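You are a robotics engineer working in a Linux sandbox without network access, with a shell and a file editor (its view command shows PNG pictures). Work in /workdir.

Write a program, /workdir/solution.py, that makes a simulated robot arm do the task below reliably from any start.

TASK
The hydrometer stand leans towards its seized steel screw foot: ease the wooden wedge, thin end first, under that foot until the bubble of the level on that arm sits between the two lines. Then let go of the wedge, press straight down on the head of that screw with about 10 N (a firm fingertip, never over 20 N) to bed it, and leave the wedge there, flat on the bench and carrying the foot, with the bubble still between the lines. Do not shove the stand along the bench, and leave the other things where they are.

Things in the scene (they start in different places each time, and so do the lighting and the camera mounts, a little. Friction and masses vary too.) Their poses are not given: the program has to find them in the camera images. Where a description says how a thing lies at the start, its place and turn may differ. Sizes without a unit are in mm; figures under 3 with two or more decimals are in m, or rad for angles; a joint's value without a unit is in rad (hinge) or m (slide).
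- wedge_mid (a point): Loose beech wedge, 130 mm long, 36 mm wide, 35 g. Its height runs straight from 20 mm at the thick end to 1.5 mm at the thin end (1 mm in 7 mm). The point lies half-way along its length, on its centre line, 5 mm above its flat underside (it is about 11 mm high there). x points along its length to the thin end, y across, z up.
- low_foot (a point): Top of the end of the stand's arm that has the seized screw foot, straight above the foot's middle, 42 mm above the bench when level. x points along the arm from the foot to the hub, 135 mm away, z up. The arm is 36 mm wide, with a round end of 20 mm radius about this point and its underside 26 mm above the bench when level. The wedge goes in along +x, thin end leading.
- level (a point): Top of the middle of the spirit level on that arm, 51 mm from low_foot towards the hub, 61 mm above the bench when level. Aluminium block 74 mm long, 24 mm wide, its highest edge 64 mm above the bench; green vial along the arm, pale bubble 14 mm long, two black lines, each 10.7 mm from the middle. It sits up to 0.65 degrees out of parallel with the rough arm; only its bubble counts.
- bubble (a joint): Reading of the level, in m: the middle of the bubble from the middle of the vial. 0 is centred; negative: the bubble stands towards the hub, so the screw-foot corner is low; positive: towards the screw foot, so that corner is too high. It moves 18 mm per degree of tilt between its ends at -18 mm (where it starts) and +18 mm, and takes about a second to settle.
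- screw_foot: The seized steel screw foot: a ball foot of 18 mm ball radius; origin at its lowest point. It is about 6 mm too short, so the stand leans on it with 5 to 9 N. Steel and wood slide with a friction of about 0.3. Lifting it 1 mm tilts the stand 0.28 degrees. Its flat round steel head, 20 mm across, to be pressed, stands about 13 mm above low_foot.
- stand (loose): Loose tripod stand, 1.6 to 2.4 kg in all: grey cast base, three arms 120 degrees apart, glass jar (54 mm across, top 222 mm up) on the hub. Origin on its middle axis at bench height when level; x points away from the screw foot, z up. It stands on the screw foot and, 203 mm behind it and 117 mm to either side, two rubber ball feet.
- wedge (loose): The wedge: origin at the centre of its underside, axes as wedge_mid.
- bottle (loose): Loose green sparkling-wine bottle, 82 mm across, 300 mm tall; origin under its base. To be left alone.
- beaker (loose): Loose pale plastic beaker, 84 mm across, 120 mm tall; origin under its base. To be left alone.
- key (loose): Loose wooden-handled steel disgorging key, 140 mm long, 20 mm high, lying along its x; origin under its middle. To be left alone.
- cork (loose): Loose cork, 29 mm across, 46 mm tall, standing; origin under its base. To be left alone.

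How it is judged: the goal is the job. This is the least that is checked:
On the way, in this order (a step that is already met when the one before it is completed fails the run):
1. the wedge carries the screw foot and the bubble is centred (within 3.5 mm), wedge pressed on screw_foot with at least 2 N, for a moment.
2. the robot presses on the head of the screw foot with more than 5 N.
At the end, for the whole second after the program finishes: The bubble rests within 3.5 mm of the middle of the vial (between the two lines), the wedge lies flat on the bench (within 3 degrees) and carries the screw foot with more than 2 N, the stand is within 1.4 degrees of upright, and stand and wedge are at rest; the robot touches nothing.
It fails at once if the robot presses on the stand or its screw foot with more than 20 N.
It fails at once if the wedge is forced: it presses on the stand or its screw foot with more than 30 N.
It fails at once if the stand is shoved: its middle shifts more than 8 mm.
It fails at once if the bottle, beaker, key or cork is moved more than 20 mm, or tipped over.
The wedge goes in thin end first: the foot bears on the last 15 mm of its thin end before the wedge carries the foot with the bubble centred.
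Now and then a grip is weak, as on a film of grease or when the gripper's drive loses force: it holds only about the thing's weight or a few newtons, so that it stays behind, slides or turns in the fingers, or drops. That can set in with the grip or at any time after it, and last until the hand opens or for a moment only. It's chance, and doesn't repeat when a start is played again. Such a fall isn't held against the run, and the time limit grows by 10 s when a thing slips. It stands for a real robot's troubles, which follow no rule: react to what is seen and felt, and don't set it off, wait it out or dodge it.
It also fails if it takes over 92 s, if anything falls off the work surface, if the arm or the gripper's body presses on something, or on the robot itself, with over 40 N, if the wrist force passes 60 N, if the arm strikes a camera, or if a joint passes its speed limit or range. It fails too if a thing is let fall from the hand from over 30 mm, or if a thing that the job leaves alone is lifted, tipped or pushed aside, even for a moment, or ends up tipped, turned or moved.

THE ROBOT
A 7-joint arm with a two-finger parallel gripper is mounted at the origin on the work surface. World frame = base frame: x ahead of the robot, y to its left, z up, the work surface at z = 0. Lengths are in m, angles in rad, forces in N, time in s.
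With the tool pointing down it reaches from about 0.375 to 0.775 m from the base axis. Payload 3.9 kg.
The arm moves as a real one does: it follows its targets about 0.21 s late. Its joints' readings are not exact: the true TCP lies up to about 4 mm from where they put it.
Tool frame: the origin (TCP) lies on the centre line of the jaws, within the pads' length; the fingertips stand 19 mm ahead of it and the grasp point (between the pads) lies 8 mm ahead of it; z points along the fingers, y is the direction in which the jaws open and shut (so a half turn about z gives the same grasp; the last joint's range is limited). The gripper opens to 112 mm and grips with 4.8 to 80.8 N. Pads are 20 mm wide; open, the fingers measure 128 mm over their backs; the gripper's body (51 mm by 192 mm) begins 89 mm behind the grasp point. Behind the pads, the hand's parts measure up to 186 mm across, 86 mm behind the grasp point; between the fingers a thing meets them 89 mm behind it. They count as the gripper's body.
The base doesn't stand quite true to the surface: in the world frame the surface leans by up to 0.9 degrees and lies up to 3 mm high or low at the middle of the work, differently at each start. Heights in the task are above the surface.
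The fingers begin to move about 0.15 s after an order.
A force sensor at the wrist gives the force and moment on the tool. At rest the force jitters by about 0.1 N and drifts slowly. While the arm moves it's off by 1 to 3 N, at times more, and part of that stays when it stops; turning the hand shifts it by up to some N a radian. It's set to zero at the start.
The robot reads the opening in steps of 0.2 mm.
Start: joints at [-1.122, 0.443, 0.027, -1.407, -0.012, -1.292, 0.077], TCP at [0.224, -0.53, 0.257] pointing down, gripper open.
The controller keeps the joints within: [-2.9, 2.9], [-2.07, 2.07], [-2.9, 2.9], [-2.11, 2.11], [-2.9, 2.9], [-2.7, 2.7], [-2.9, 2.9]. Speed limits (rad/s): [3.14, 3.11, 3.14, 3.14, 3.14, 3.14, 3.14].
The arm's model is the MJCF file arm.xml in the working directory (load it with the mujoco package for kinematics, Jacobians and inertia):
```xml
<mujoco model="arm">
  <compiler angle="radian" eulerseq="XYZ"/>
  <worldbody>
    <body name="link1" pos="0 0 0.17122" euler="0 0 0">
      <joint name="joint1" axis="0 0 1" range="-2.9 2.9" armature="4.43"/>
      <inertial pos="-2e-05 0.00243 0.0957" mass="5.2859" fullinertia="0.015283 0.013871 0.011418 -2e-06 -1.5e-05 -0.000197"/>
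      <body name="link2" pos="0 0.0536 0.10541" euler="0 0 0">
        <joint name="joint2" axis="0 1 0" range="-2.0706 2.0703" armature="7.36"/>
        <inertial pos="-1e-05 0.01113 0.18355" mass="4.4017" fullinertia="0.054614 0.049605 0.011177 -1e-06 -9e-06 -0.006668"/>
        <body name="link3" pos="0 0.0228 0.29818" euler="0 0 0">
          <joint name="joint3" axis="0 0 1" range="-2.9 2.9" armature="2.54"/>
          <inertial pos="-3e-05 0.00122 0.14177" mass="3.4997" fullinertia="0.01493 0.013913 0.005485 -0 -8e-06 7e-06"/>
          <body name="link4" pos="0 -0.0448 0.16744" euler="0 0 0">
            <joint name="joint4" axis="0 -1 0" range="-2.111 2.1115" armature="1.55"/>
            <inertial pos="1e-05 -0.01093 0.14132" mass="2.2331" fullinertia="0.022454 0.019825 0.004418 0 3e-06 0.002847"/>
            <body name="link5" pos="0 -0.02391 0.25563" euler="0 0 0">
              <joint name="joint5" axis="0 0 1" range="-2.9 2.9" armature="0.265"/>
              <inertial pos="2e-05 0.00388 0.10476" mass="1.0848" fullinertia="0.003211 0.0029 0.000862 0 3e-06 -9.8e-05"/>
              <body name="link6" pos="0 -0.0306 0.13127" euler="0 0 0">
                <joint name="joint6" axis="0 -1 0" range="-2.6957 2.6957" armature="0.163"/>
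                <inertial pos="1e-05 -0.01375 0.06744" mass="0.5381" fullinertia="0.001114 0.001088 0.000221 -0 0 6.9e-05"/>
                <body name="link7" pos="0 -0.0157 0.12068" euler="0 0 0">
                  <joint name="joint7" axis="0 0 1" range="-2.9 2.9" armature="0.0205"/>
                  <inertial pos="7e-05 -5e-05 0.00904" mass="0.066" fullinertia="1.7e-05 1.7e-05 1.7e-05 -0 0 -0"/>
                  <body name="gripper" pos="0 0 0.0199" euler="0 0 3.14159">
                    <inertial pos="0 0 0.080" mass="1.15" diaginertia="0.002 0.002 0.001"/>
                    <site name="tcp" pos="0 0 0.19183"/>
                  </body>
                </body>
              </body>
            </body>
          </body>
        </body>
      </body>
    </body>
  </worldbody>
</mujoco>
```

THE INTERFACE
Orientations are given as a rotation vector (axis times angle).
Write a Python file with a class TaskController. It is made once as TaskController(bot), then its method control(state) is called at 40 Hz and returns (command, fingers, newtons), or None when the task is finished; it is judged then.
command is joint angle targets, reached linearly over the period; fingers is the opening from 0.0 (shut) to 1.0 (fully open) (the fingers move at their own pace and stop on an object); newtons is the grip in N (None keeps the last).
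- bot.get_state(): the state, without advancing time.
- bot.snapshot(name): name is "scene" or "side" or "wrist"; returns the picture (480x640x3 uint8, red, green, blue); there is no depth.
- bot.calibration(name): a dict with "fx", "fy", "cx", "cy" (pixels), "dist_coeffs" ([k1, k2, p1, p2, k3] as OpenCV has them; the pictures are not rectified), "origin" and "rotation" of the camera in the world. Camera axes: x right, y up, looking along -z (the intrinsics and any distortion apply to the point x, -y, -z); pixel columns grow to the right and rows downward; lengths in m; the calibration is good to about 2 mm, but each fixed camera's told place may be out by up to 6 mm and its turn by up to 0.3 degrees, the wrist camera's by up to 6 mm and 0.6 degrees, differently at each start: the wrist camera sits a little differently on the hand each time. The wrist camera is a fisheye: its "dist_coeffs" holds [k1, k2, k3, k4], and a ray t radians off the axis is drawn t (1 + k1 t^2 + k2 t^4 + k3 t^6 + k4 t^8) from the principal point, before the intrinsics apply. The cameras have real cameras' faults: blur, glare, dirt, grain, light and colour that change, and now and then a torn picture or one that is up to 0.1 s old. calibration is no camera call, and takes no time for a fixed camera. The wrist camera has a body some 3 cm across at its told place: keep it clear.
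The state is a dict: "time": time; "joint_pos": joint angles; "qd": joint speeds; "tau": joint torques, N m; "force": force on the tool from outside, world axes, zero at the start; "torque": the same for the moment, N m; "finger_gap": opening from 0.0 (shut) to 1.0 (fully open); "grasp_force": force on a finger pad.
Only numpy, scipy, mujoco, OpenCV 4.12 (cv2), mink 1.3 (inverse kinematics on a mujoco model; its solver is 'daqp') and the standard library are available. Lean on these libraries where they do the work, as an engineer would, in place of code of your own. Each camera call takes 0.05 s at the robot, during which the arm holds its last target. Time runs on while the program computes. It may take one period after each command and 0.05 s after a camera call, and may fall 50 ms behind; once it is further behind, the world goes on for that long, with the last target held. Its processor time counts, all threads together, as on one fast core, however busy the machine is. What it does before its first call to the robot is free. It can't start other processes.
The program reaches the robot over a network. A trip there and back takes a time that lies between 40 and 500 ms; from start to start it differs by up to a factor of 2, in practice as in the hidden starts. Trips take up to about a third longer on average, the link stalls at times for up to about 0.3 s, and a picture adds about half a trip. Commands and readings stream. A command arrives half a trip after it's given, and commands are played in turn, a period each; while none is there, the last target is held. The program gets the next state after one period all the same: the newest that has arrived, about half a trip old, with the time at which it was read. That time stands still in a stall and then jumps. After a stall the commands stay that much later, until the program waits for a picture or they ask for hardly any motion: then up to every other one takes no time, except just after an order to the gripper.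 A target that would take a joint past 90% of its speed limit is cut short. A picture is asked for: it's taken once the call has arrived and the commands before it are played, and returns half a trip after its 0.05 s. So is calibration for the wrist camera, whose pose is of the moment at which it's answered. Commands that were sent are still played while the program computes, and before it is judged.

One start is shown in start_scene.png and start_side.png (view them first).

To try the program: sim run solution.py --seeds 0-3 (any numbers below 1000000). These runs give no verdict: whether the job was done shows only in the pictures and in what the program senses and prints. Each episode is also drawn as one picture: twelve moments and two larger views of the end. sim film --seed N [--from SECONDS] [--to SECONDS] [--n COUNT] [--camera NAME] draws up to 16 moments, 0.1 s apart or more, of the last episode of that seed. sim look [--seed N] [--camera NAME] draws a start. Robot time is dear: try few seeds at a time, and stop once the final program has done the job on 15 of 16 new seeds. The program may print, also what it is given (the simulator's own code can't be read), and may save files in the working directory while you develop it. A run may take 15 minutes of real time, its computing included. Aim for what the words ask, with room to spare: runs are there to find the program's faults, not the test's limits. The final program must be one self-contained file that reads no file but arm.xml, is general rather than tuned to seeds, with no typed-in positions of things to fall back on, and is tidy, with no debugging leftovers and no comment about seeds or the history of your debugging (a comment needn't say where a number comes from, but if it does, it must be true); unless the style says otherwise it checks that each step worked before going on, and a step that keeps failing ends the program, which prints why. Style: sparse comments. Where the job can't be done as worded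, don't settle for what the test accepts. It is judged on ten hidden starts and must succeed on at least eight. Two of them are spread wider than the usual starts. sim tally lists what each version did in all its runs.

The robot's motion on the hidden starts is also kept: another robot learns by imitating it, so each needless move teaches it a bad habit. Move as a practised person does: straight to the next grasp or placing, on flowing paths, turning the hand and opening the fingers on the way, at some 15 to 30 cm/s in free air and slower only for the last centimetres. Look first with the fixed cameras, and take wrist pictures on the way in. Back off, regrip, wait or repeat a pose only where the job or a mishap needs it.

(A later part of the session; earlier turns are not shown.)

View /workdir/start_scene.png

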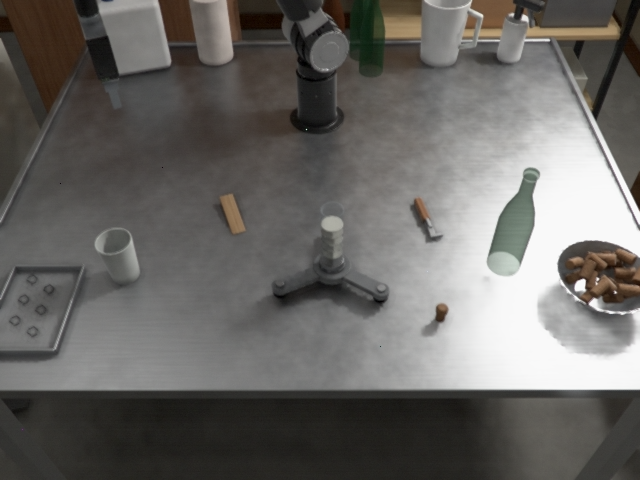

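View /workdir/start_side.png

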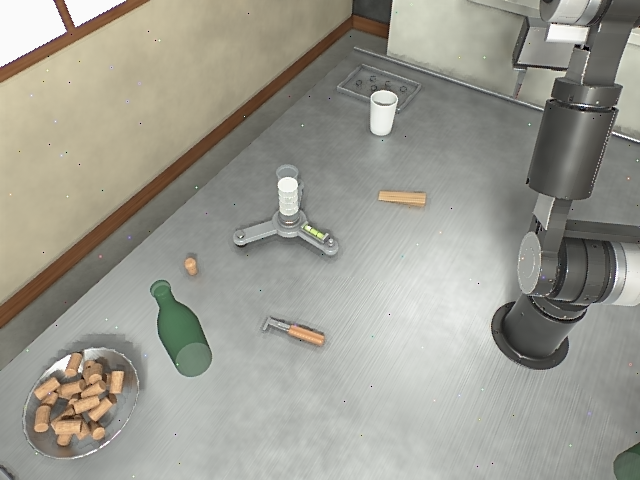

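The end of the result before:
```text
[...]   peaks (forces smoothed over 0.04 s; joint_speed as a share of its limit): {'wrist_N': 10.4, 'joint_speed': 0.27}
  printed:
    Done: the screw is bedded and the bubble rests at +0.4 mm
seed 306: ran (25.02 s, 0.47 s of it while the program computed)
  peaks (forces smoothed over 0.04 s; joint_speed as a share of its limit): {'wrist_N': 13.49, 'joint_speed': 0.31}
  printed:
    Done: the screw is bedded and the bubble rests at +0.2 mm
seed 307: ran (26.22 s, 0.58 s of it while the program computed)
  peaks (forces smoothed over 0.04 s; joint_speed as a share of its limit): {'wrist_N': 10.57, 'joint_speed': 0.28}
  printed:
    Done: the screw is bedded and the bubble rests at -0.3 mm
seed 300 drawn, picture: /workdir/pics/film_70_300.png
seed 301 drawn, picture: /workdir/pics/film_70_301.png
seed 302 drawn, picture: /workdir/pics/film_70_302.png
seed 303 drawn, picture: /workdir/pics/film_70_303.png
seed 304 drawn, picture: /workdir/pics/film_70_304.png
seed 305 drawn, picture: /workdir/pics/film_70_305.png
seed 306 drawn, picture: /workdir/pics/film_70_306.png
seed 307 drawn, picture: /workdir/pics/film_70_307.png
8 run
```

```bash
cd /workdir && sim run solution.py --seeds 308-315
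```

```text
seed 308: ran (29.67 s, 0.58 s of it while the program computed)
  peaks (forces smoothed over 0.04 s; joint_speed as a share of its limit): {'wrist_N': 18.14, 'joint_speed': 0.25}
  printed:
    At 16.7 s the fingers came up to the stand before the bubble was centred
    Done: the screw is bedded and the bubble rests at +0.0 mm
seed 309: ran (8.77 s, 2.93 s of it while the program computed)
  peaks (forces smoothed over 0.04 s; joint_speed as a share of its limit): {'wrist_N': 13.07, 'joint_speed': 0.32}
  printed:
    Stopped: there is no room for the hand at the wedge
seed 310: ran (25.5 s, 0.59 s of it while the program computed)
  peaks (forces smoothed over 0.04 s; joint_speed as a share of its limit): {'wrist_N': 15.01, 'joint_speed': 0.34}
  printed:
    Done: the screw is bedded and the bubble rests at -0.2 mm
seed 311: ran (23.97 s, 0.52 s of it while the program computed)
  peaks (forces smoothed over 0.04 s; joint_speed as a share of its limit): {'wrist_N': 12.5, 'joint_speed': 0.27}
  printed:
    Done: the screw is bedded and the bubble rests at +0.1 mm
seed 312: ran (25.61 s, 0.53 s of it while the program computed)
  peaks (forces smoothed over 0.04 s; joint_speed as a share of its limit): {'wrist_N': 10.35, 'joint_speed': 0.32}
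  printed:
    Done: the screw is bedded and the bubble rests at +0.1 mm
seed 313: ran (23.91 s, 0.43 s of it while the program computed)
  peaks (forces smoothed over 0.04 s; joint_speed as a share of its limit): {'wrist_N': 12.89, 'joint_speed': 0.14}
  printed:
    Done: the screw is bedded and the bubble rests at -0.4 mm
seed 314: ran (24.38 s, 0.44 s of it while the program computed)
  peaks (forces smoothed over 0.04 s; joint_speed as a share of its limit): {'wrist_N': 12.67, 'joint_speed': 0.31}
  printed:
    Done: the screw is bedded and the bubble rests at -0.1 mm
seed 315: ran (23.76 s, 0.51 s of it while the program computed)
  peaks (forces smoothed over 0.04 s; joint_speed as a share of its limit): {'wrist_N': 11.19, 'joint_speed': 0.24}
  printed:
    Done: the screw is bedded and the bubble rests at -0.2 mm
seed 308 drawn, picture: /workdir/pics/film_78_308.png
seed 309 drawn, picture: /workdir/pics/film_78_309.png
seed 310 drawn, picture: /workdir/pics/film_78_310.png
seed 311 drawn, picture: /workdir/pics/film_78_311.png
seed 312 drawn, picture: /workdir/pics/film_78_312.png
seed 313 drawn, picture: /workdir/pics/film_78_313.png
seed 314 drawn, picture: /workdir/pics/film_78_314.png
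seed 315 drawn, picture: /workdir/pics/film_78_315.png
8 run
```

View /workdir/pics/film_78_309.png

View /workdir/pics/film_78_308.png

```bash
cd /workdir && sed -n 1,75p solution.py; sed -n 442,1000p solution.py | head -c 24000
```

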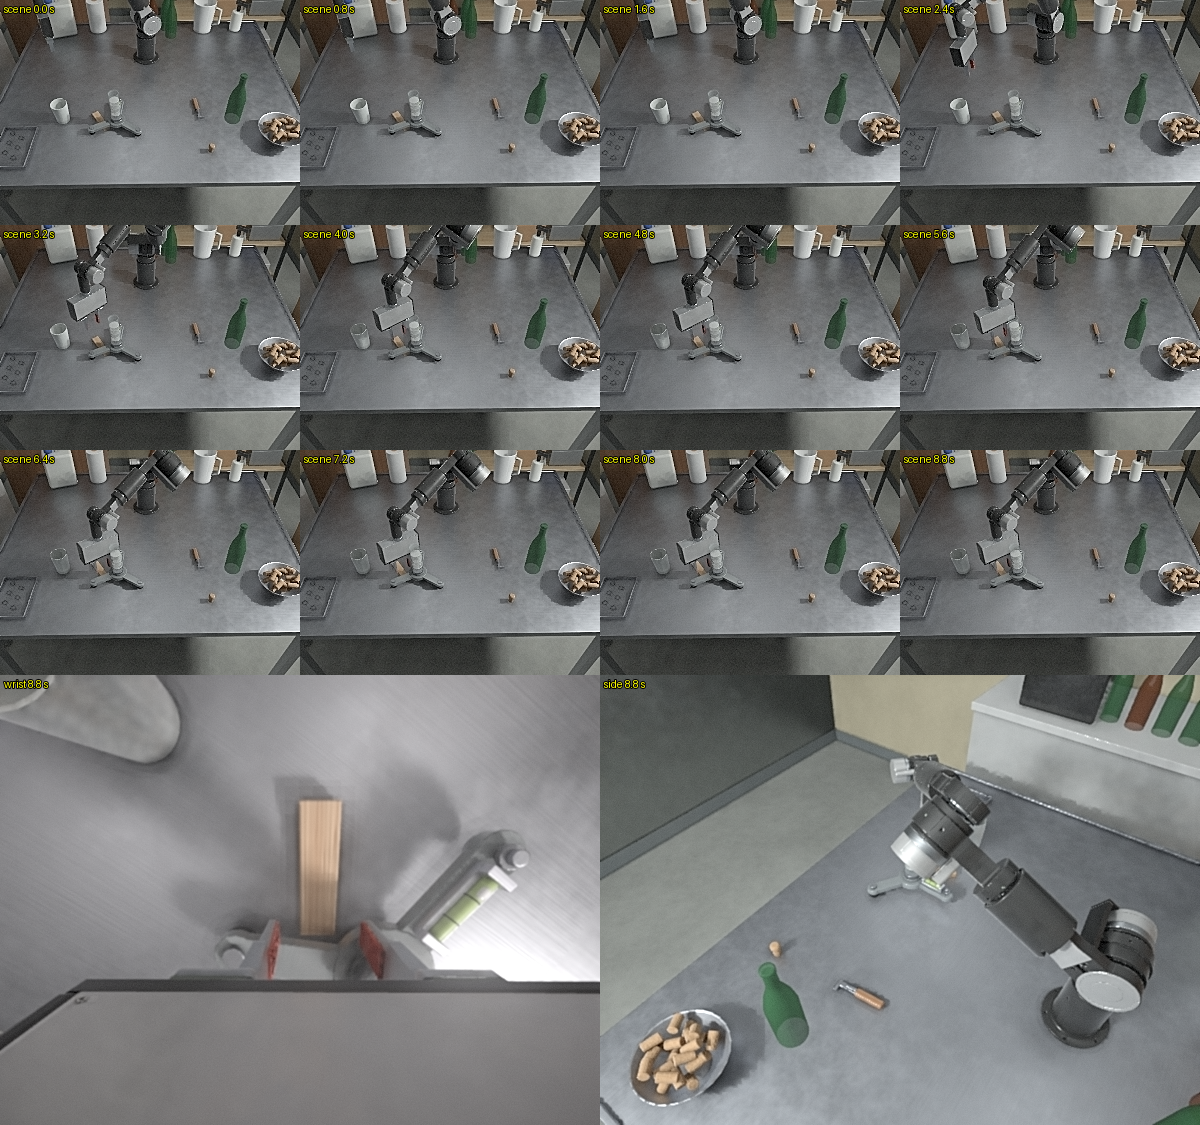

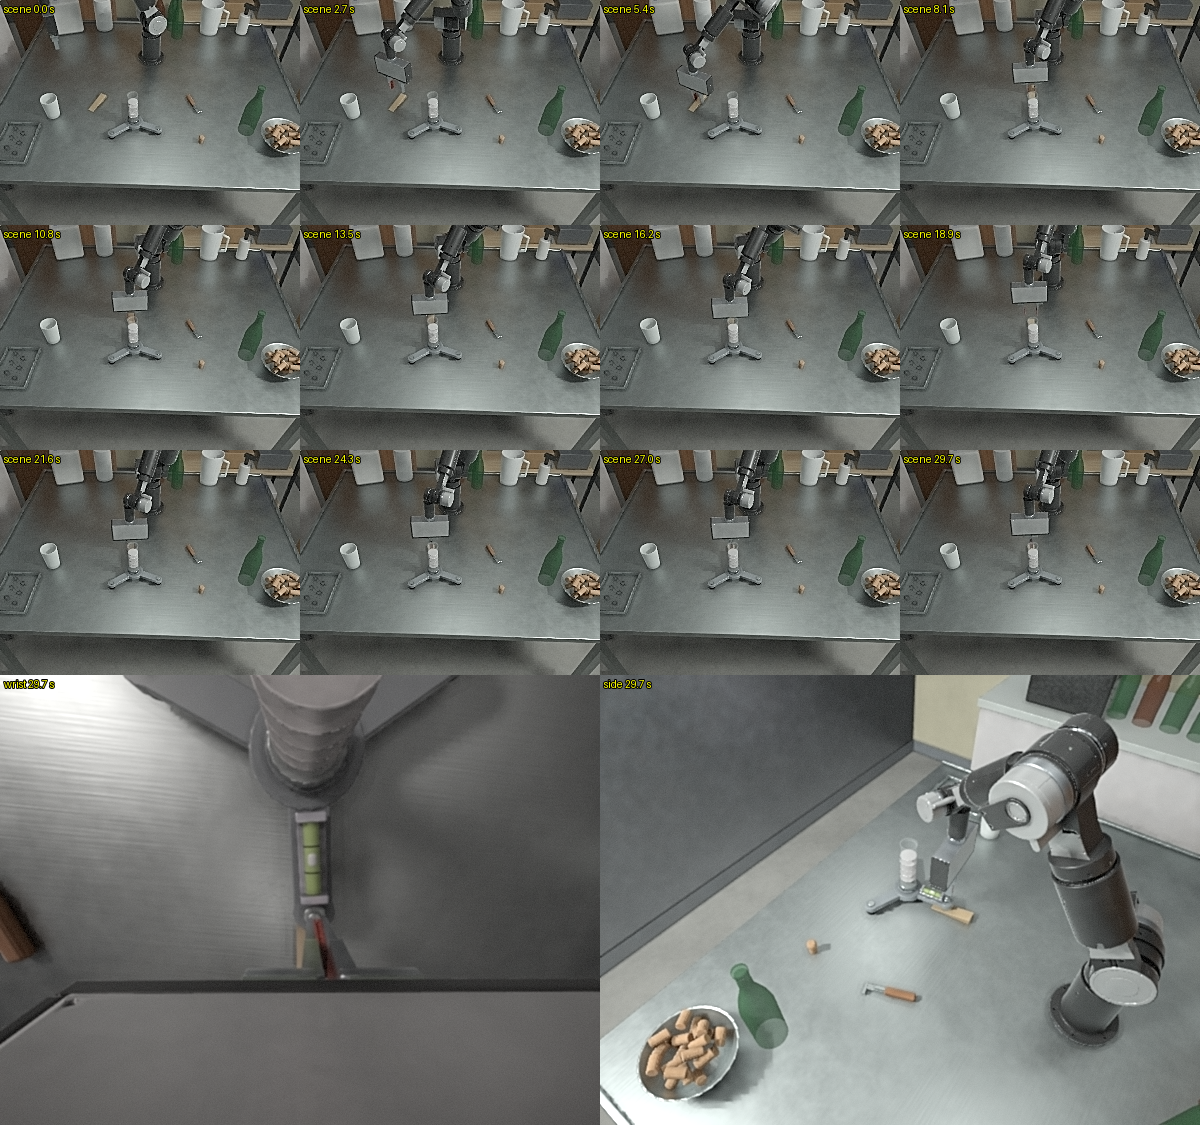

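```text
"""Level the hydrometer stand: ease the wedge under its screw foot, let go, and bed the screw.

A hand pose is (x, y, z, yaw, lean, swivel): the point between the fingertips, the heading of the camera's
side of the hand, its nose-down lean, and the angle of joint 3.
A wedge pose is (x, y, z, yaw, pitch) of the middle of its underside.
The foot is (x, y, z, yaw): the point of the bench under it, and the heading towards the hub.
"""
from collections import deque, namedtuple
from itertools import product

import cv2
import mink
import mujoco
import numpy as np
from scipy import fft
from scipy.interpolate import BPoly
from scipy.ndimage import gaussian_filter1d, label, median_filter
from scipy.optimize import least_squares
from scipy.spatial import cKDTree
from scipy.spatial.transform import Rotation

cv2.setNumThreads(1)

PERIOD = 0.025
UP = np.array([0.0, 0.0, 1.0])
TOOL_DOWN = np.diag([1.0, -1.0, -1.0])
FULL_GAP = 0.112
SHOULDER_STIFFNESS = 2600.0  # N m / rad, roughly
FINGERTIP = 0.016  # the working offset that goes with the pads' outline below
PAD_X, PAD_DEPTH, PAD_Z = (-0.0092, 0.0092), (0.0, 0.0027), (-0.041, 0.0143)

WEDGE_LENGTH, WEDGE_WIDTH, WEDGE_THICK, WEDGE_THIN = 0.130, 0.036, 0.020, 0.0015
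SLOPE = (WEDGE_THICK - WEDGE_THIN) / WEDGE_LENGTH
ARM_LENGTH, ARM_TOP, HEAD_TOP, SHORT_BY = 0.135, 0.042, 0.055, 0.006
LEVEL_AT, LEVEL_TOP, LINE_AT, VIAL_END, BUBBLE_END = 0.051, 0.061, 0.0107, 0.029, 0.018
BUBBLE_PER_TRAVEL = 18 * 0.28 * SLOPE  # mm per degree, degrees per mm of lift
BUBBLE_HALF = 0.0058  # of the part that shows
LINES_OVER_HEAD = 0.0045
BUBBLE_LAG, ARM_LAG = 0.52, 0.31

GRIP_AT = 0.080  # from the thin end: close to the centre of mass
GRIPS = [(GRIP_AT, 0), (GRIP_AT, 0.05), (GRIP_AT, 0.1), (GRIP_AT, -0.1),  # place and lean, plainest first
         (0.092, 0), (0.092, -0.1), (0.092, -0.22), (0.07, 0), (0.07, 0.12)]
GRIP_HEIGHT = 0.003
GRIP_FORCE = 22.0
OPEN_GAP = 0.064
HOVER = 0.055
NOSE_DOWN = 0.06
RUN_UP = 0.032  # from the thin end to the foot's middle, before landing
NEAREST = 0.032  # from the fingers to the foot's middle
PUSH_SPEED = 0.014
PRESS_FORCE = 10.0
CENTRED = 0.0027
ATTEMPTS = 5

Reading = namedtuple("Reading", "bubble exact foot head")
Sample = namedtuple("Sample", "time reached sent force")


class Mishap(Exception):
    """A step went wrong in a way that a fresh grip can mend."""


class Failure(Exception):
    """The job cannot go on."""


def heading(yaw):
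    return np.array([np.cos(yaw), np.sin(yaw), 0.0])


def turn(yaw, pitch=0.0):
    c, s, cp, sp = np.cos(yaw), np.sin(yaw), np.cos(pitch), np.sin(pitch)
    return np.array([[c * cp, -s, c * sp], [s * cp, c, s * sp], [-sp, 0.0, cp]])

def upright(centre, radius, top):
    """Points over the side of a standing cylinder."""
    ring = arc((*centre[:2], 0), radius, 0, 6.1, int(radius / 0.0015))[:, :3]
    return np.vstack([ring + z * UP for z in np.arange(top, 0, -0.012)])


def find_bystanders(views, wedge):
    """Points on the things to be left alone: the wooden ones, the bottle and the beaker."""
    points = [np.empty((0, 3))]
    for view in views:
        view.hide(box((-0.082, 0.078), (-0.036, 0.036), (0, WEDGE_THICK)) @ turn(wedge[3]).T + wedge[:3])
    for z in (0.015, 0.04):
        grid = bench_grid(0.005, z)
        points.append(grid[np.minimum(*(np.multiply(*woodiness(view, grid)) for view in views)) > 0.5])

    green = 0
    for view, z in product(views, (0.02, 0.1, 0.2)):
        plan, seen = view.plan(bench_grid(0.005, z))
        share = (plan[..., 1] - np.maximum(plan[..., 0], plan[..., 2])) / (plan[..., 1] + 10)
        green = green + cv2.GaussianBlur(ramp(share, 0.03, 0.08) * seen, (0, 0), 5) / 6
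    if green.max() > 0.45:
        centre = grid[np.unravel_index(green.argmax(), green.shape)]
        points += [upright(centre, 0.041, 0.22), upright(centre, 0.02, 0.3)]

    grid = bench_grid(STAND_STEP, 0.12)
    rows, cols = grid.shape[:2]
    scores = [fft.ifft2(fft.fft2(edge_field(view, grid, 0.7), STAND_SHAPE) * BEAKER_RIM).real[None, :rows, :cols] for view in views]
    _, cells, score = joint_peak(scores, 2)
    if score > 0.6:
        points.append(upright(np.mean([grid[cell] for cell in cells], 0), 0.042, 0.12))
    return np.vstack(points)


# ---------------------------------------------------------------- moving

class Arm:
    def __init__(self):
        self.model = mujoco.MjModel.from_xml_path("arm.xml")
        self.data = mujoco.MjData(self.model)
        self.configuration = mink.Configuration(self.model)
        self.tool = mink.FrameTask("tcp", "site", position_cost=1.0, orientation_cost=0.3)
        self.elbow = mink.PostureTask(self.model, cost=[0, 0, 0.01, 0, 0, 0, 0])
        self.limits = [mink.ConfigurationLimit(self.model, min_distance_from_limits=0.025)]

    def forward(self, joints):
        self.data.qpos[:] = joints
        mujoco.mj_kinematics(self.model, self.data)
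        return self.data.site_xpos[0].copy(), self.data.site_xmat[0].reshape(3, 3).copy()

    def pose(self, joints):
        tcp, axes = self.forward(joints)
        return np.r_[tcp + FINGERTIP * axes[:, 2], np.arctan2(axes[1, 0], axes[0, 0]), -np.arcsin(axes[2, 0]), joints[2]]

    def solve(self, joints, pose, rounds=2):
        axes = turn(pose[3], pose[4]) @ TOOL_DOWN
        self.tool.set_target(mink.SE3.from_rotation_and_translation(mink.SO3.from_matrix(axes), pose[:3] - FINGERTIP * axes[:, 2]))
        self.elbow.set_target(np.full(7, pose[5]))
        self.configuration.update(joints)
        for _ in range(rounds):
            change = mink.solve_ik(self.configuration, [self.tool, self.elbow], 1.0, "daqp", damping=1e-7, limits=self.limits)
            self.configuration.integrate_inplace(change, 1.0)
        return self.configuration.q

    def reaches(self, pose):
        """Whether the pose leaves the elbow and the last joint some room."""
        bearing, swivel = np.arctan2(pose[1], pose[0]), pose[5]
        guess = [bearing - 0.8 * swivel, 0.6 - 0.2 * swivel, swivel, -1.8, -swivel, -0.8, wrap(bearing - pose[3] + swivel)]
        joints = self.solve(np.clip(guess, -2.8, 2.8), pose, 6)
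        return joints[3] > -2.05 and abs(joints[6]) < 2.8 and np.linalg.norm(self.pose(joints)[:3] - pose[:3]) < 0.001


def curve(*controls):
    return BPoly(np.array(controls)[:, None], [0, 1])(np.linspace(0, 1, 121))


def lengths(path):
    """Distance along a path of poses, turns counting too."""
    return np.r_[0, np.cumsum(np.linalg.norm(np.diff(path, axis=0) * [1, 1, 1, 0.15, 0.15, 0.1], axis=1) + 1e-9)]


def elbow_keeps_room(path):
    """Whether the wrist stays as far from the shoulder as the folded elbow needs; swivelling it out helps."""
    span = np.linalg.norm(path[:, :3] + 0.071 * UP, axis=1)
    room = span - np.maximum(0.445 + 0.095 * path[:, 5], 0.352)
    return room.min() > min(room[0], room[-1], 0) - 0.003


def timed(path, speed, ease=0.5):
    """One pose per period along the path, easing in and out."""
    distance = lengths(path)
    cruise = max(int(distance[-1] / speed / PERIOD), int(0.4 / PERIOD))
    travel = np.cumsum(np.convolve(np.ones(cruise), np.hanning(int(ease / PERIOD))[1:-1]))
    return np.array([np.interp(travel / travel[-1] * distance[-1], distance, column) for column in path.T]).T


def hand_spheres(gap, wedge_ahead=None):
    """(x, y, z, radius) of balls that cover the hand and the wedge in it, about the point between the fingertips."""
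    balls = [(0, side * (gap / 2 + out), z, radius) for side in (-1, 1)
             for out, z, radius in ((0.003, 0.008, 0.011), (0.004, 0.028, 0.012), (0.006, 0.05, 0.014), (0.012, 0.078, 0.02))]
    balls += [(x, y, z, 0.02) for x in (-0.011, 0.011) for y in np.linspace(-0.08, 0.08, 7) for z in (0.112, 0.14, 0.168)]
    balls.append((0.083, 0.017, 0.189, 0.022))
    if wedge_ahead is not None:
        balls += [(wedge_ahead - x, y, 0.005, 0.011) for x in np.linspace(0.009, WEDGE_LENGTH - 0.009, 8) for y in (-0.009, 0.009)]
    return np.array(balls)


def stand_points(foot):
    """Points over the stand's outside."""
    parts = [upright((0, 0), 0.027, 0.222), upright((0, 0), 0.05, 0.05)]
    for n in range(3):
        parts += [turned(ONE_ARM, n * 2 * np.pi / 3)[:, :3] + z * UP for z in (0.022, 0.032, ARM_TOP)]
        parts.append(upright(-ARM_LENGTH * heading(n * 2 * np.pi / 3), 0.012, HEAD_TOP))
    parts.append(box(np.linspace(-0.121, -0.047, 10), (-0.012, 0, 0.012), [0.064]))
    return (np.vstack(parts) + [ARM_LENGTH, 0, 0]) @ turn(foot[3]).T + foot[:3]


def clearances(poses, balls, obstacles):
    centres = np.array([balls[:, :3] @ turn(pose[3], pose[4]).T + pose[:3] for pose in poses])
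    return np.minimum((obstacles.query(centres, distance_upper_bound=0.06)[0] - balls[:, 3]).min(1), 0.04)


def clear_path(candidates, balls, obstacles, margin):
    """The lowest, shortest path that keeps the margin, or as much of it as its ends do; failing that, the roomiest."""
    best, least = None, np.inf
    for path in sorted(candidates, key=lambda path: lengths(path)[-1] + 3 * max(path[:, 2].max(), 0.05)):
        room = clearances(path[::3], balls, obstacles)
        distance = lengths(path[::3])
        wanted = np.minimum(room[0] + 0.08 * distance, room[-1] + 0.08 * (distance[-1] - distance))
        shortfall = np.max(np.minimum(wanted, margin) - room)
        if shortfall < 0.002:
            return path
        if shortfall < least and np.all(room > np.minimum(wanted - 0.006, 0.001)):
            best, least = path, shortfall
    if best is None:
        raise Failure("there is no clear way past the things on the bench")
    return best


# ---------------------------------------------------------------- the job

class TaskController:
    def __init__(self, bot):
        self.arm = Arm()
        self.bot = bot
        self.gap, self.grip_force = FULL_GAP, GRIP_FORCE
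        self.pose = None
        self.aligned = self.foot_seen = False
        self.head_heights = deque(maxlen=3)
        self.history = deque(maxlen=120)
        self.steps = self.job()

    def control(self, state):
        self.take_in(state)
        try:
            next(self.steps)
        except StopIteration:
            return None
        except Failure as why:
            print(f"Stopped: {why}")
            return None
        return self.joints, self.gap / FULL_GAP, self.grip_force

    def take_in(self, state):
        self.fresh = not self.history or state["time"] > self.history[-1].time
        self.state, self.actual = state, self.arm.pose(state["joint_pos"])
        if self.fresh:
            sent = self.actual if self.pose is None else self.pose
            self.history.append(Sample(state["time"], self.actual[:3], sent[:3], state["force"]))

    def past(self, field, ago):
        """A recorded point as it was so many seconds ago."""
        times = [sample.time for sample in self.history]
        points = np.array([getattr(sample, field) for sample in self.history])
        return np.array([np.interp(times[-1] - ago, times, column) for column in points.T]).T

    def coming(self):
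        """Where the hand will stop: under load it stays short of its targets, so count on from where it is."""
        return self.actual[:3] + self.pose[:3] - self.past("sent", ARM_LAG)

    def force(self, count=2):
        return np.mean([sample.force for sample in list(self.history)[-count:]], 0)

    def felt(self, count=2):
        return self.force(count) - self.free_force

    def has_wedge(self):
        return abs(self.state["finger_gap"] * FULL_GAP - WEDGE_WIDTH) < 0.004

    def job(self):
        self.survey()
        for _ in range(ATTEMPTS):
            try:
                lined_up = yield from self.take_wedge()
                if not lined_up:
                    yield from self.carry()
                    yield from self.land()
                yield from self.ease_in()
                yield from self.bed_screw()
                return
            except Mishap as what:
                print(f"At {self.state['time']:.1f} s {what}")
                yield from self.let_go()
        raise Failure(f"the stand is not level after {ATTEMPTS} grips")

    # ---- pictures

    def fixed_views(self):
        views = []
        for name in ("scene", "side"):
            lens = self.bot.calibration(name)
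            views.append(View(self.bot.snapshot(name), lens, lens["origin"], Rotation.from_rotvec(lens["rotation"]).as_matrix()))
        return views

    def wrist_view(self):
        image = self.bot.snapshot("wrist")
        self.take_in(self.bot.get_state())
        tcp, axes = self.arm.forward(self.state["joint_pos"])
        view = View(image, self.lens, tcp + axes @ self.mount, axes @ self.mount_axes, fisheye=True)
        inner = self.state["finger_gap"] * FULL_GAP / 2 - 0.001
        for side in (-1, 1):
            view.hide(box((-0.011, 0.011), (side * inner, side * (inner + 0.012)), (FINGERTIP, -0.04)) @ axes.T + tcp)
            view.hide(box((-0.014, 0.014), (side * inner, side * (inner + 0.03)), (-0.035, -0.08)) @ axes.T + tcp)
        for y in np.arange(-0.1, 0.1, 0.02):
            view.hide(box((0.018, -0.06), (y, y + 0.02), [-0.08]) @ axes.T + tcp)
        return view

    def survey(self):
        self.joints = np.array(self.state["joint_pos"])
        self.pose = self.actual.copy()
        self.free_force = self.force()
        self.calibrate_wrist()
        for _ in range(3):
            views = self.fixed_views()
            self.wedge, self.foot = self.wedge_from_afar(views), find_stand(views)
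            if self.wedge is not None and self.foot is not None:
                self.bystanders = find_bystanders(views, self.wedge)
                return
        raise Failure("the fixed cameras do not show the " + ("wedge" if self.wedge is None else "stand"))

    def calibrate_wrist(self):
        self.lens = self.bot.calibration("wrist")
        tcp, axes = self.arm.forward(self.joints)
        self.mount = axes.T @ (self.lens["origin"] - tcp)
        self.mount_axes = axes.T @ Rotation.from_rotvec(self.lens["rotation"]).as_matrix()
        for _ in range(3):
            view = View(self.bot.snapshot("wrist"), self.lens, self.mount, self.mount_axes, fisheye=True)
            error, support = mount_error(view, self.state["finger_gap"] * FULL_GAP)
            if support > 0.5:
                self.mount = self.mount + error
                return
        raise Failure("the wrist camera does not show the finger pads")

    @staticmethod
    def wedge_from_afar(views):
        ways = find_wedge(views, bench_grid(0.004, 0.008), 0.55)
        if ways is None:
            return None
        fits = min(ways, key=lambda way: sum(np.log(unlike + 0.01) for _, _, unlike in way))
        return np.average([pose for pose, _, _ in fits], 0, [1 / (unlike + 0.01) for _, _, unlike in fits])

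    def wedge_from_above(self):
        grid = plan_grid(*[np.arange(-0.16, 0.16, 0.004)] * 2, 0.008) + [*self.actual[:2], self.wedge[2]]
        hub = self.foot[:3] + ARM_LENGTH * heading(self.foot[3])
        arm = box((-ARM_LENGTH - 0.026, 0), (-0.03, 0.03), (0.02, 0.045))
        for _ in range(3):
            view = self.wrist_view()
            for n in range(3):
                view.hide(arm @ turn(self.foot[3] + n * 2 * np.pi / 3).T + hub)
            for pixel in view.project(self.bystanders[self.bystanders[:, 2] < 0.05]).astype(int).tolist():
                cv2.circle(view.hidden, pixel, 16, 1, -1)
            ways = find_wedge([view], grid, 0.2)
            if ways is None:
                continue
            # From above the two ends look much alike, so keep the way round that is known.
            pose, support, _ = max((fit for way in ways for fit in way), key=lambda fit: np.cos(fit[0][3] - self.wedge[3]))
            if support > 0.75:
                return pose
        return None

    def level_reading(self):
        lift = WEDGE_THIN + SLOPE * self.depth()
        reading = read_level(self.wrist_view(), self.foot, max(lift, 0))
        if reading is None:
            return None
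        self.foot = reading.foot
        if reading.head is not None:
            self.head_heights.append(reading.head)
        return reading

    def settled_bubble(self):
        """The bubble's place once two pictures agree on it."""
        last = None
        for _ in range(8):
            reading = self.level_reading()
            if reading is not None and reading.exact:
                if last is not None and abs(reading.bubble - last) < 0.0005:
                    return reading.bubble
                last = reading.bubble
            yield from self.hold(0.1)
        raise Failure("the level cannot be read")

    def depth(self):
        """How far the thin end is past the foot's middle."""
        return (thin_end(self.wedge) - self.foot[:3]) @ heading(self.wedge[3])

    # ---- motions

    def command(self, pose):
        self.pose = np.array(pose)
        self.joints = self.arm.solve(self.joints, self.pose)

    def hold(self, seconds):
        for _ in range(round(seconds / PERIOD)):
            yield

    def settle(self, within=0.0005):
        for _ in range(60):
            if np.linalg.norm(self.coming() - self.past("reached", 0.05)) < within:
                break
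            yield

    def follow(self, path, speed, stop=lambda: False):
        """Run along the path; returns False if stop() cut it short."""
        poses = timed(path, speed)
        start_force = self.force()
        for n, pose in enumerate(poses):
            if stop():
                for ahead in n - 1 + np.cumsum(np.linspace(1, 0, 8)):
                    self.command([np.interp(ahead, np.arange(len(poses)), column) for column in poses.T])
                    yield
                return False
            if np.linalg.norm(self.force(3)) > np.linalg.norm(start_force) + 25:
                self.command(np.r_[self.actual[:3] + 0.003 * UP, self.pose[3:]])
                yield
                raise Mishap("the hand ran into something")
            self.command(pose)
            yield
        return True

    def give(self):
        """How far the arm yields upwards per newton."""
        return np.sum(self.pose[:2] ** 2) / SHOULDER_STIFFNESS

    def sink(self, speed, newtons, clear=0.0):
        """This period's step down. However late a touch is felt, the target leads the hand by only about that force."""
        lead = newtons * self.give() + 0.4 * max(clear, 0)
        return -np.clip(self.pose[2] - self.actual[2] + lead, 0, speed * PERIOD) * self.fresh

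    def obstacles(self):
        return cKDTree(np.vstack([stand_points(self.foot), self.bystanders]))

    def is_lined_up(self):
        """Whether the wedge lies under the foot, or so that a straight push takes it there."""
        beside = (self.foot[:3] - self.wedge[:3]) @ turn(self.wedge[3])[:, 1]
        on_course = abs(beside) < (0.014 if self.depth() > -0.009 else 0.006) and abs(wrap(self.wedge[3] - self.foot[3])) < 0.4
        return self.foot_seen and on_course and -0.04 < self.depth() < 0.09

    def grip_pose(self, grip_at, lean, swivel=0.0):
        point = self.wedge[:3] + (WEDGE_LENGTH / 2 - grip_at) * heading(self.wedge[3]) + (GRIP_HEIGHT + 0.01 * abs(lean)) * UP
        bearing = np.arctan2(point[1], point[0])
        return np.r_[point, bearing + wrap(self.wedge[3] - bearing), lean, swivel]

    def carry_path(self, start, grip_at):
        """Low over the bench and round the stand, to where the wedge's nose hangs just short of the foot."""
        ahead, left = turn(self.foot[3]).T[:2]
        point = self.foot[:3] - (grip_at + RUN_UP) * ahead + (GRIP_HEIGHT + grip_at * NOSE_DOWN + 0.006) * UP
        goal = np.r_[point, self.foot[3], start[4] + NOSE_DOWN, start[5]]
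        beside = left * np.sign((start[:3] - point) @ left)
        backward = -heading(start[3])
        paths = []
        for high, draw, out, back, aside in product((0.034, 0.12), (0, 0.06), (0, 0.05, 0.1, 0.16), (0, 0.025), (0, 0.06, 0.12)):
            lifted = shifted(start, (0.012 if draw else 0.8 * high) * UP)
            path = curve(start, lifted, shifted(lifted, draw * backward),
                         shifted(start, high * UP + (draw + out) * backward),
                         shifted(goal, (high - 0.012) * UP - back * ahead + aside * beside),
                         shifted(goal, (high - 0.022) * UP + 0.3 * aside * beside), goal)
            radius = np.hypot(path[:, 0], path[:, 1])
            if radius.min() > min(radius[0] - 0.01, radius[-1] - 0.01, 0.34):
                paths.append(path)
        return clear_path(paths, hand_spheres(WEDGE_WIDTH, grip_at), self.obstacles(), 0.018)

    def choose_grip(self):
        """(place along the wedge, lean, swivel): the plainest grip that has room and keeps the whole job within reach."""
        lined_up, obstacles = self.is_lined_up(), self.obstacles()
        grips = [(np.clip(self.depth() + 0.05, GRIP_AT, 0.115), lean) for lean in (0, 0.06, 0.12)] if lined_up else GRIPS

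        def room(grip):
            pose = self.grip_pose(*grip)
            return min(clearances([pose, shifted(pose, HOVER * UP)], hand_spheres(OPEN_GAP), obstacles).min(), 0.018)

        for grip_at, lean in sorted(grips, key=room, reverse=True):
            poses = [self.grip_pose(grip_at, lean)]
            if not lined_up:
                try:
                    path = self.carry_path(poses[0], grip_at)
                except Failure:
                    continue
                poses = [path[np.hypot(path[:, 0], path[:, 1]).argmin()], path[-1], poses[0]]
            for swivel in np.arange(0, -1.3, -0.2):
                if all(self.arm.reaches(np.r_[pose[:5], swivel]) for pose in poses):
                    return grip_at, lean, swivel
        raise Failure("no grip gives a clear way to the foot within the arm's reach")

    def hover_over(self, grip):
        start, goal = self.pose, shifted(grip, HOVER * UP - 0.012 * heading(grip[3]))
        rise, fall = max(goal[2] - start[2], 0), max(start[2] - goal[2], 0)
        middle = (start + goal) / 2
        outward = heading(np.arctan2(middle[1], middle[0]))
        paths = [curve(start, shifted(start, (rise > 0) * (rise + high) * UP), shifted(middle, high * UP + bow * outward),
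                       shifted(goal, (high + 0.3 * fall) * UP + 0.4 * bow * outward), goal)
                 for high, bow in product((0, 0.05, 0.12, 0.25, 0.4), (-0.06, 0, 0.05, 0.1, 0.17))]
        paths = [path for path in paths if elbow_keeps_room(path)] or paths
        self.gap = OPEN_GAP
        yield from self.follow(clear_path(paths, hand_spheres(OPEN_GAP), self.obstacles(), 0.03), 0.28)
        yield from self.settle()

    def take_wedge(self):
        """Grip the wedge by its sides; returns whether it is lined up with the foot already."""
        for _ in range(4):
            yield from self.hover_over(self.grip_pose(*self.choose_grip()))
            seen = self.wedge_from_above()
            if seen is None:
                self.wedge = self.wedge_from_afar(self.fixed_views())
                if self.wedge is None:
                    raise Failure("the wedge is nowhere to be seen")
                continue
            near = np.linalg.norm(seen[:2] - self.wedge[:2]) < 0.05 and abs(wrap(seen[3] - self.wedge[3])) < 0.35
            if near and not self.aligned:
                # The fixed cameras are out by much the same for everything on the bench.
                error = (seen[:3] - self.wedge[:3]) * [0.8, 0.5, 0]
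                self.foot, self.bystanders = shifted(self.foot, error), self.bystanders + error
            self.wedge, self.aligned = seen, True
            if near:
                break
        else:
            raise Failure("the wrist camera cannot make out the wedge")
        lined_up = self.is_lined_up()
        if lined_up:
            self.wedge[2] = max(self.wedge[2] + 0.001, self.foot[2] - 0.002)
        self.foot[2] = self.wedge[2]
        self.grip_at, lean, swivel = self.choose_grip()
        goal = self.grip_pose(self.grip_at, lean, min(swivel, self.pose[5]))
        if clearances([goal], hand_spheres(OPEN_GAP), self.obstacles())[0] < 0.008:
            self.gap = WEDGE_WIDTH + 0.012
            if clearances([goal], hand_spheres(self.gap), self.obstacles())[0] < -0.004:
                raise Failure("there is no room for the hand at the wedge")
        self.free_force = self.force(4)
        yield from self.follow(curve(self.pose, shifted(goal, 0.03 * UP - 0.01 * heading(goal[3])), goal), 0.09)
        yield from self.settle(0.003)
        self.gap, self.grip_force = 0.0, GRIP_FORCE
        closed_for = 0
        for _ in range(60):
            yield
            closed_for = closed_for + self.fresh if self.has_wedge() else 0
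            if closed_for > 4:
                break
        else:
            raise Mishap("the fingers missed the wedge")
        hand = self.actual
        level = (self.wedge[:3] - hand[:3]) @ turn(hand[3]) * [1, 0, 1]
        self.in_hand = level @ turn(0, hand[4]), hand[4]
        return lined_up

    def track_wedge(self):
        offset, lean = self.in_hand
        hand = self.actual
        self.wedge = np.r_[hand[:3] + turn(hand[3], hand[4]) @ offset, hand[3], hand[4] - lean]

    def lost_wedge(self):
        if self.has_wedge():
            self.track_wedge()
        return not self.has_wedge()

    def carry(self):
        arrived = yield from self.follow(self.carry_path(self.pose, self.grip_at), 0.2, self.lost_wedge)
        yield from self.settle()
        if not arrived or self.lost_wedge():
            raise Mishap("the wedge slipped out of the fingers")

    def aim(self):
        """Check the wedge in the fingers and find the foot, in one picture."""
        for _ in range(3):
            view = self.wrist_view()
            self.track_wedge()
            foot = find_foot(view, self.foot)
            view.hidden[int(view.project(self.actual[:3] + 0.02 * heading(self.actual[3]))[1]):] = 1
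            wedge, support = fit_outlines(view, colour_excess(view, 0, 2), wedge_corners, self.wedge,
                                          [0.004, 0.002, 0.001, 0.02, 0.02], (20, 6, 3))
            held = support > 0.65 and np.linalg.norm(thin_end(wedge) - thin_end(self.wedge)) < 0.005
            if held and foot is not None:
                self.foot, self.foot_seen = foot, True
                return
        if not held:
            raise Mishap("the wedge moved in the fingers")
        raise Failure("the wrist camera cannot make out the screw foot")

    def land(self):
        """Glide forward and down until the nose meets the bench and the wedge lies f
```

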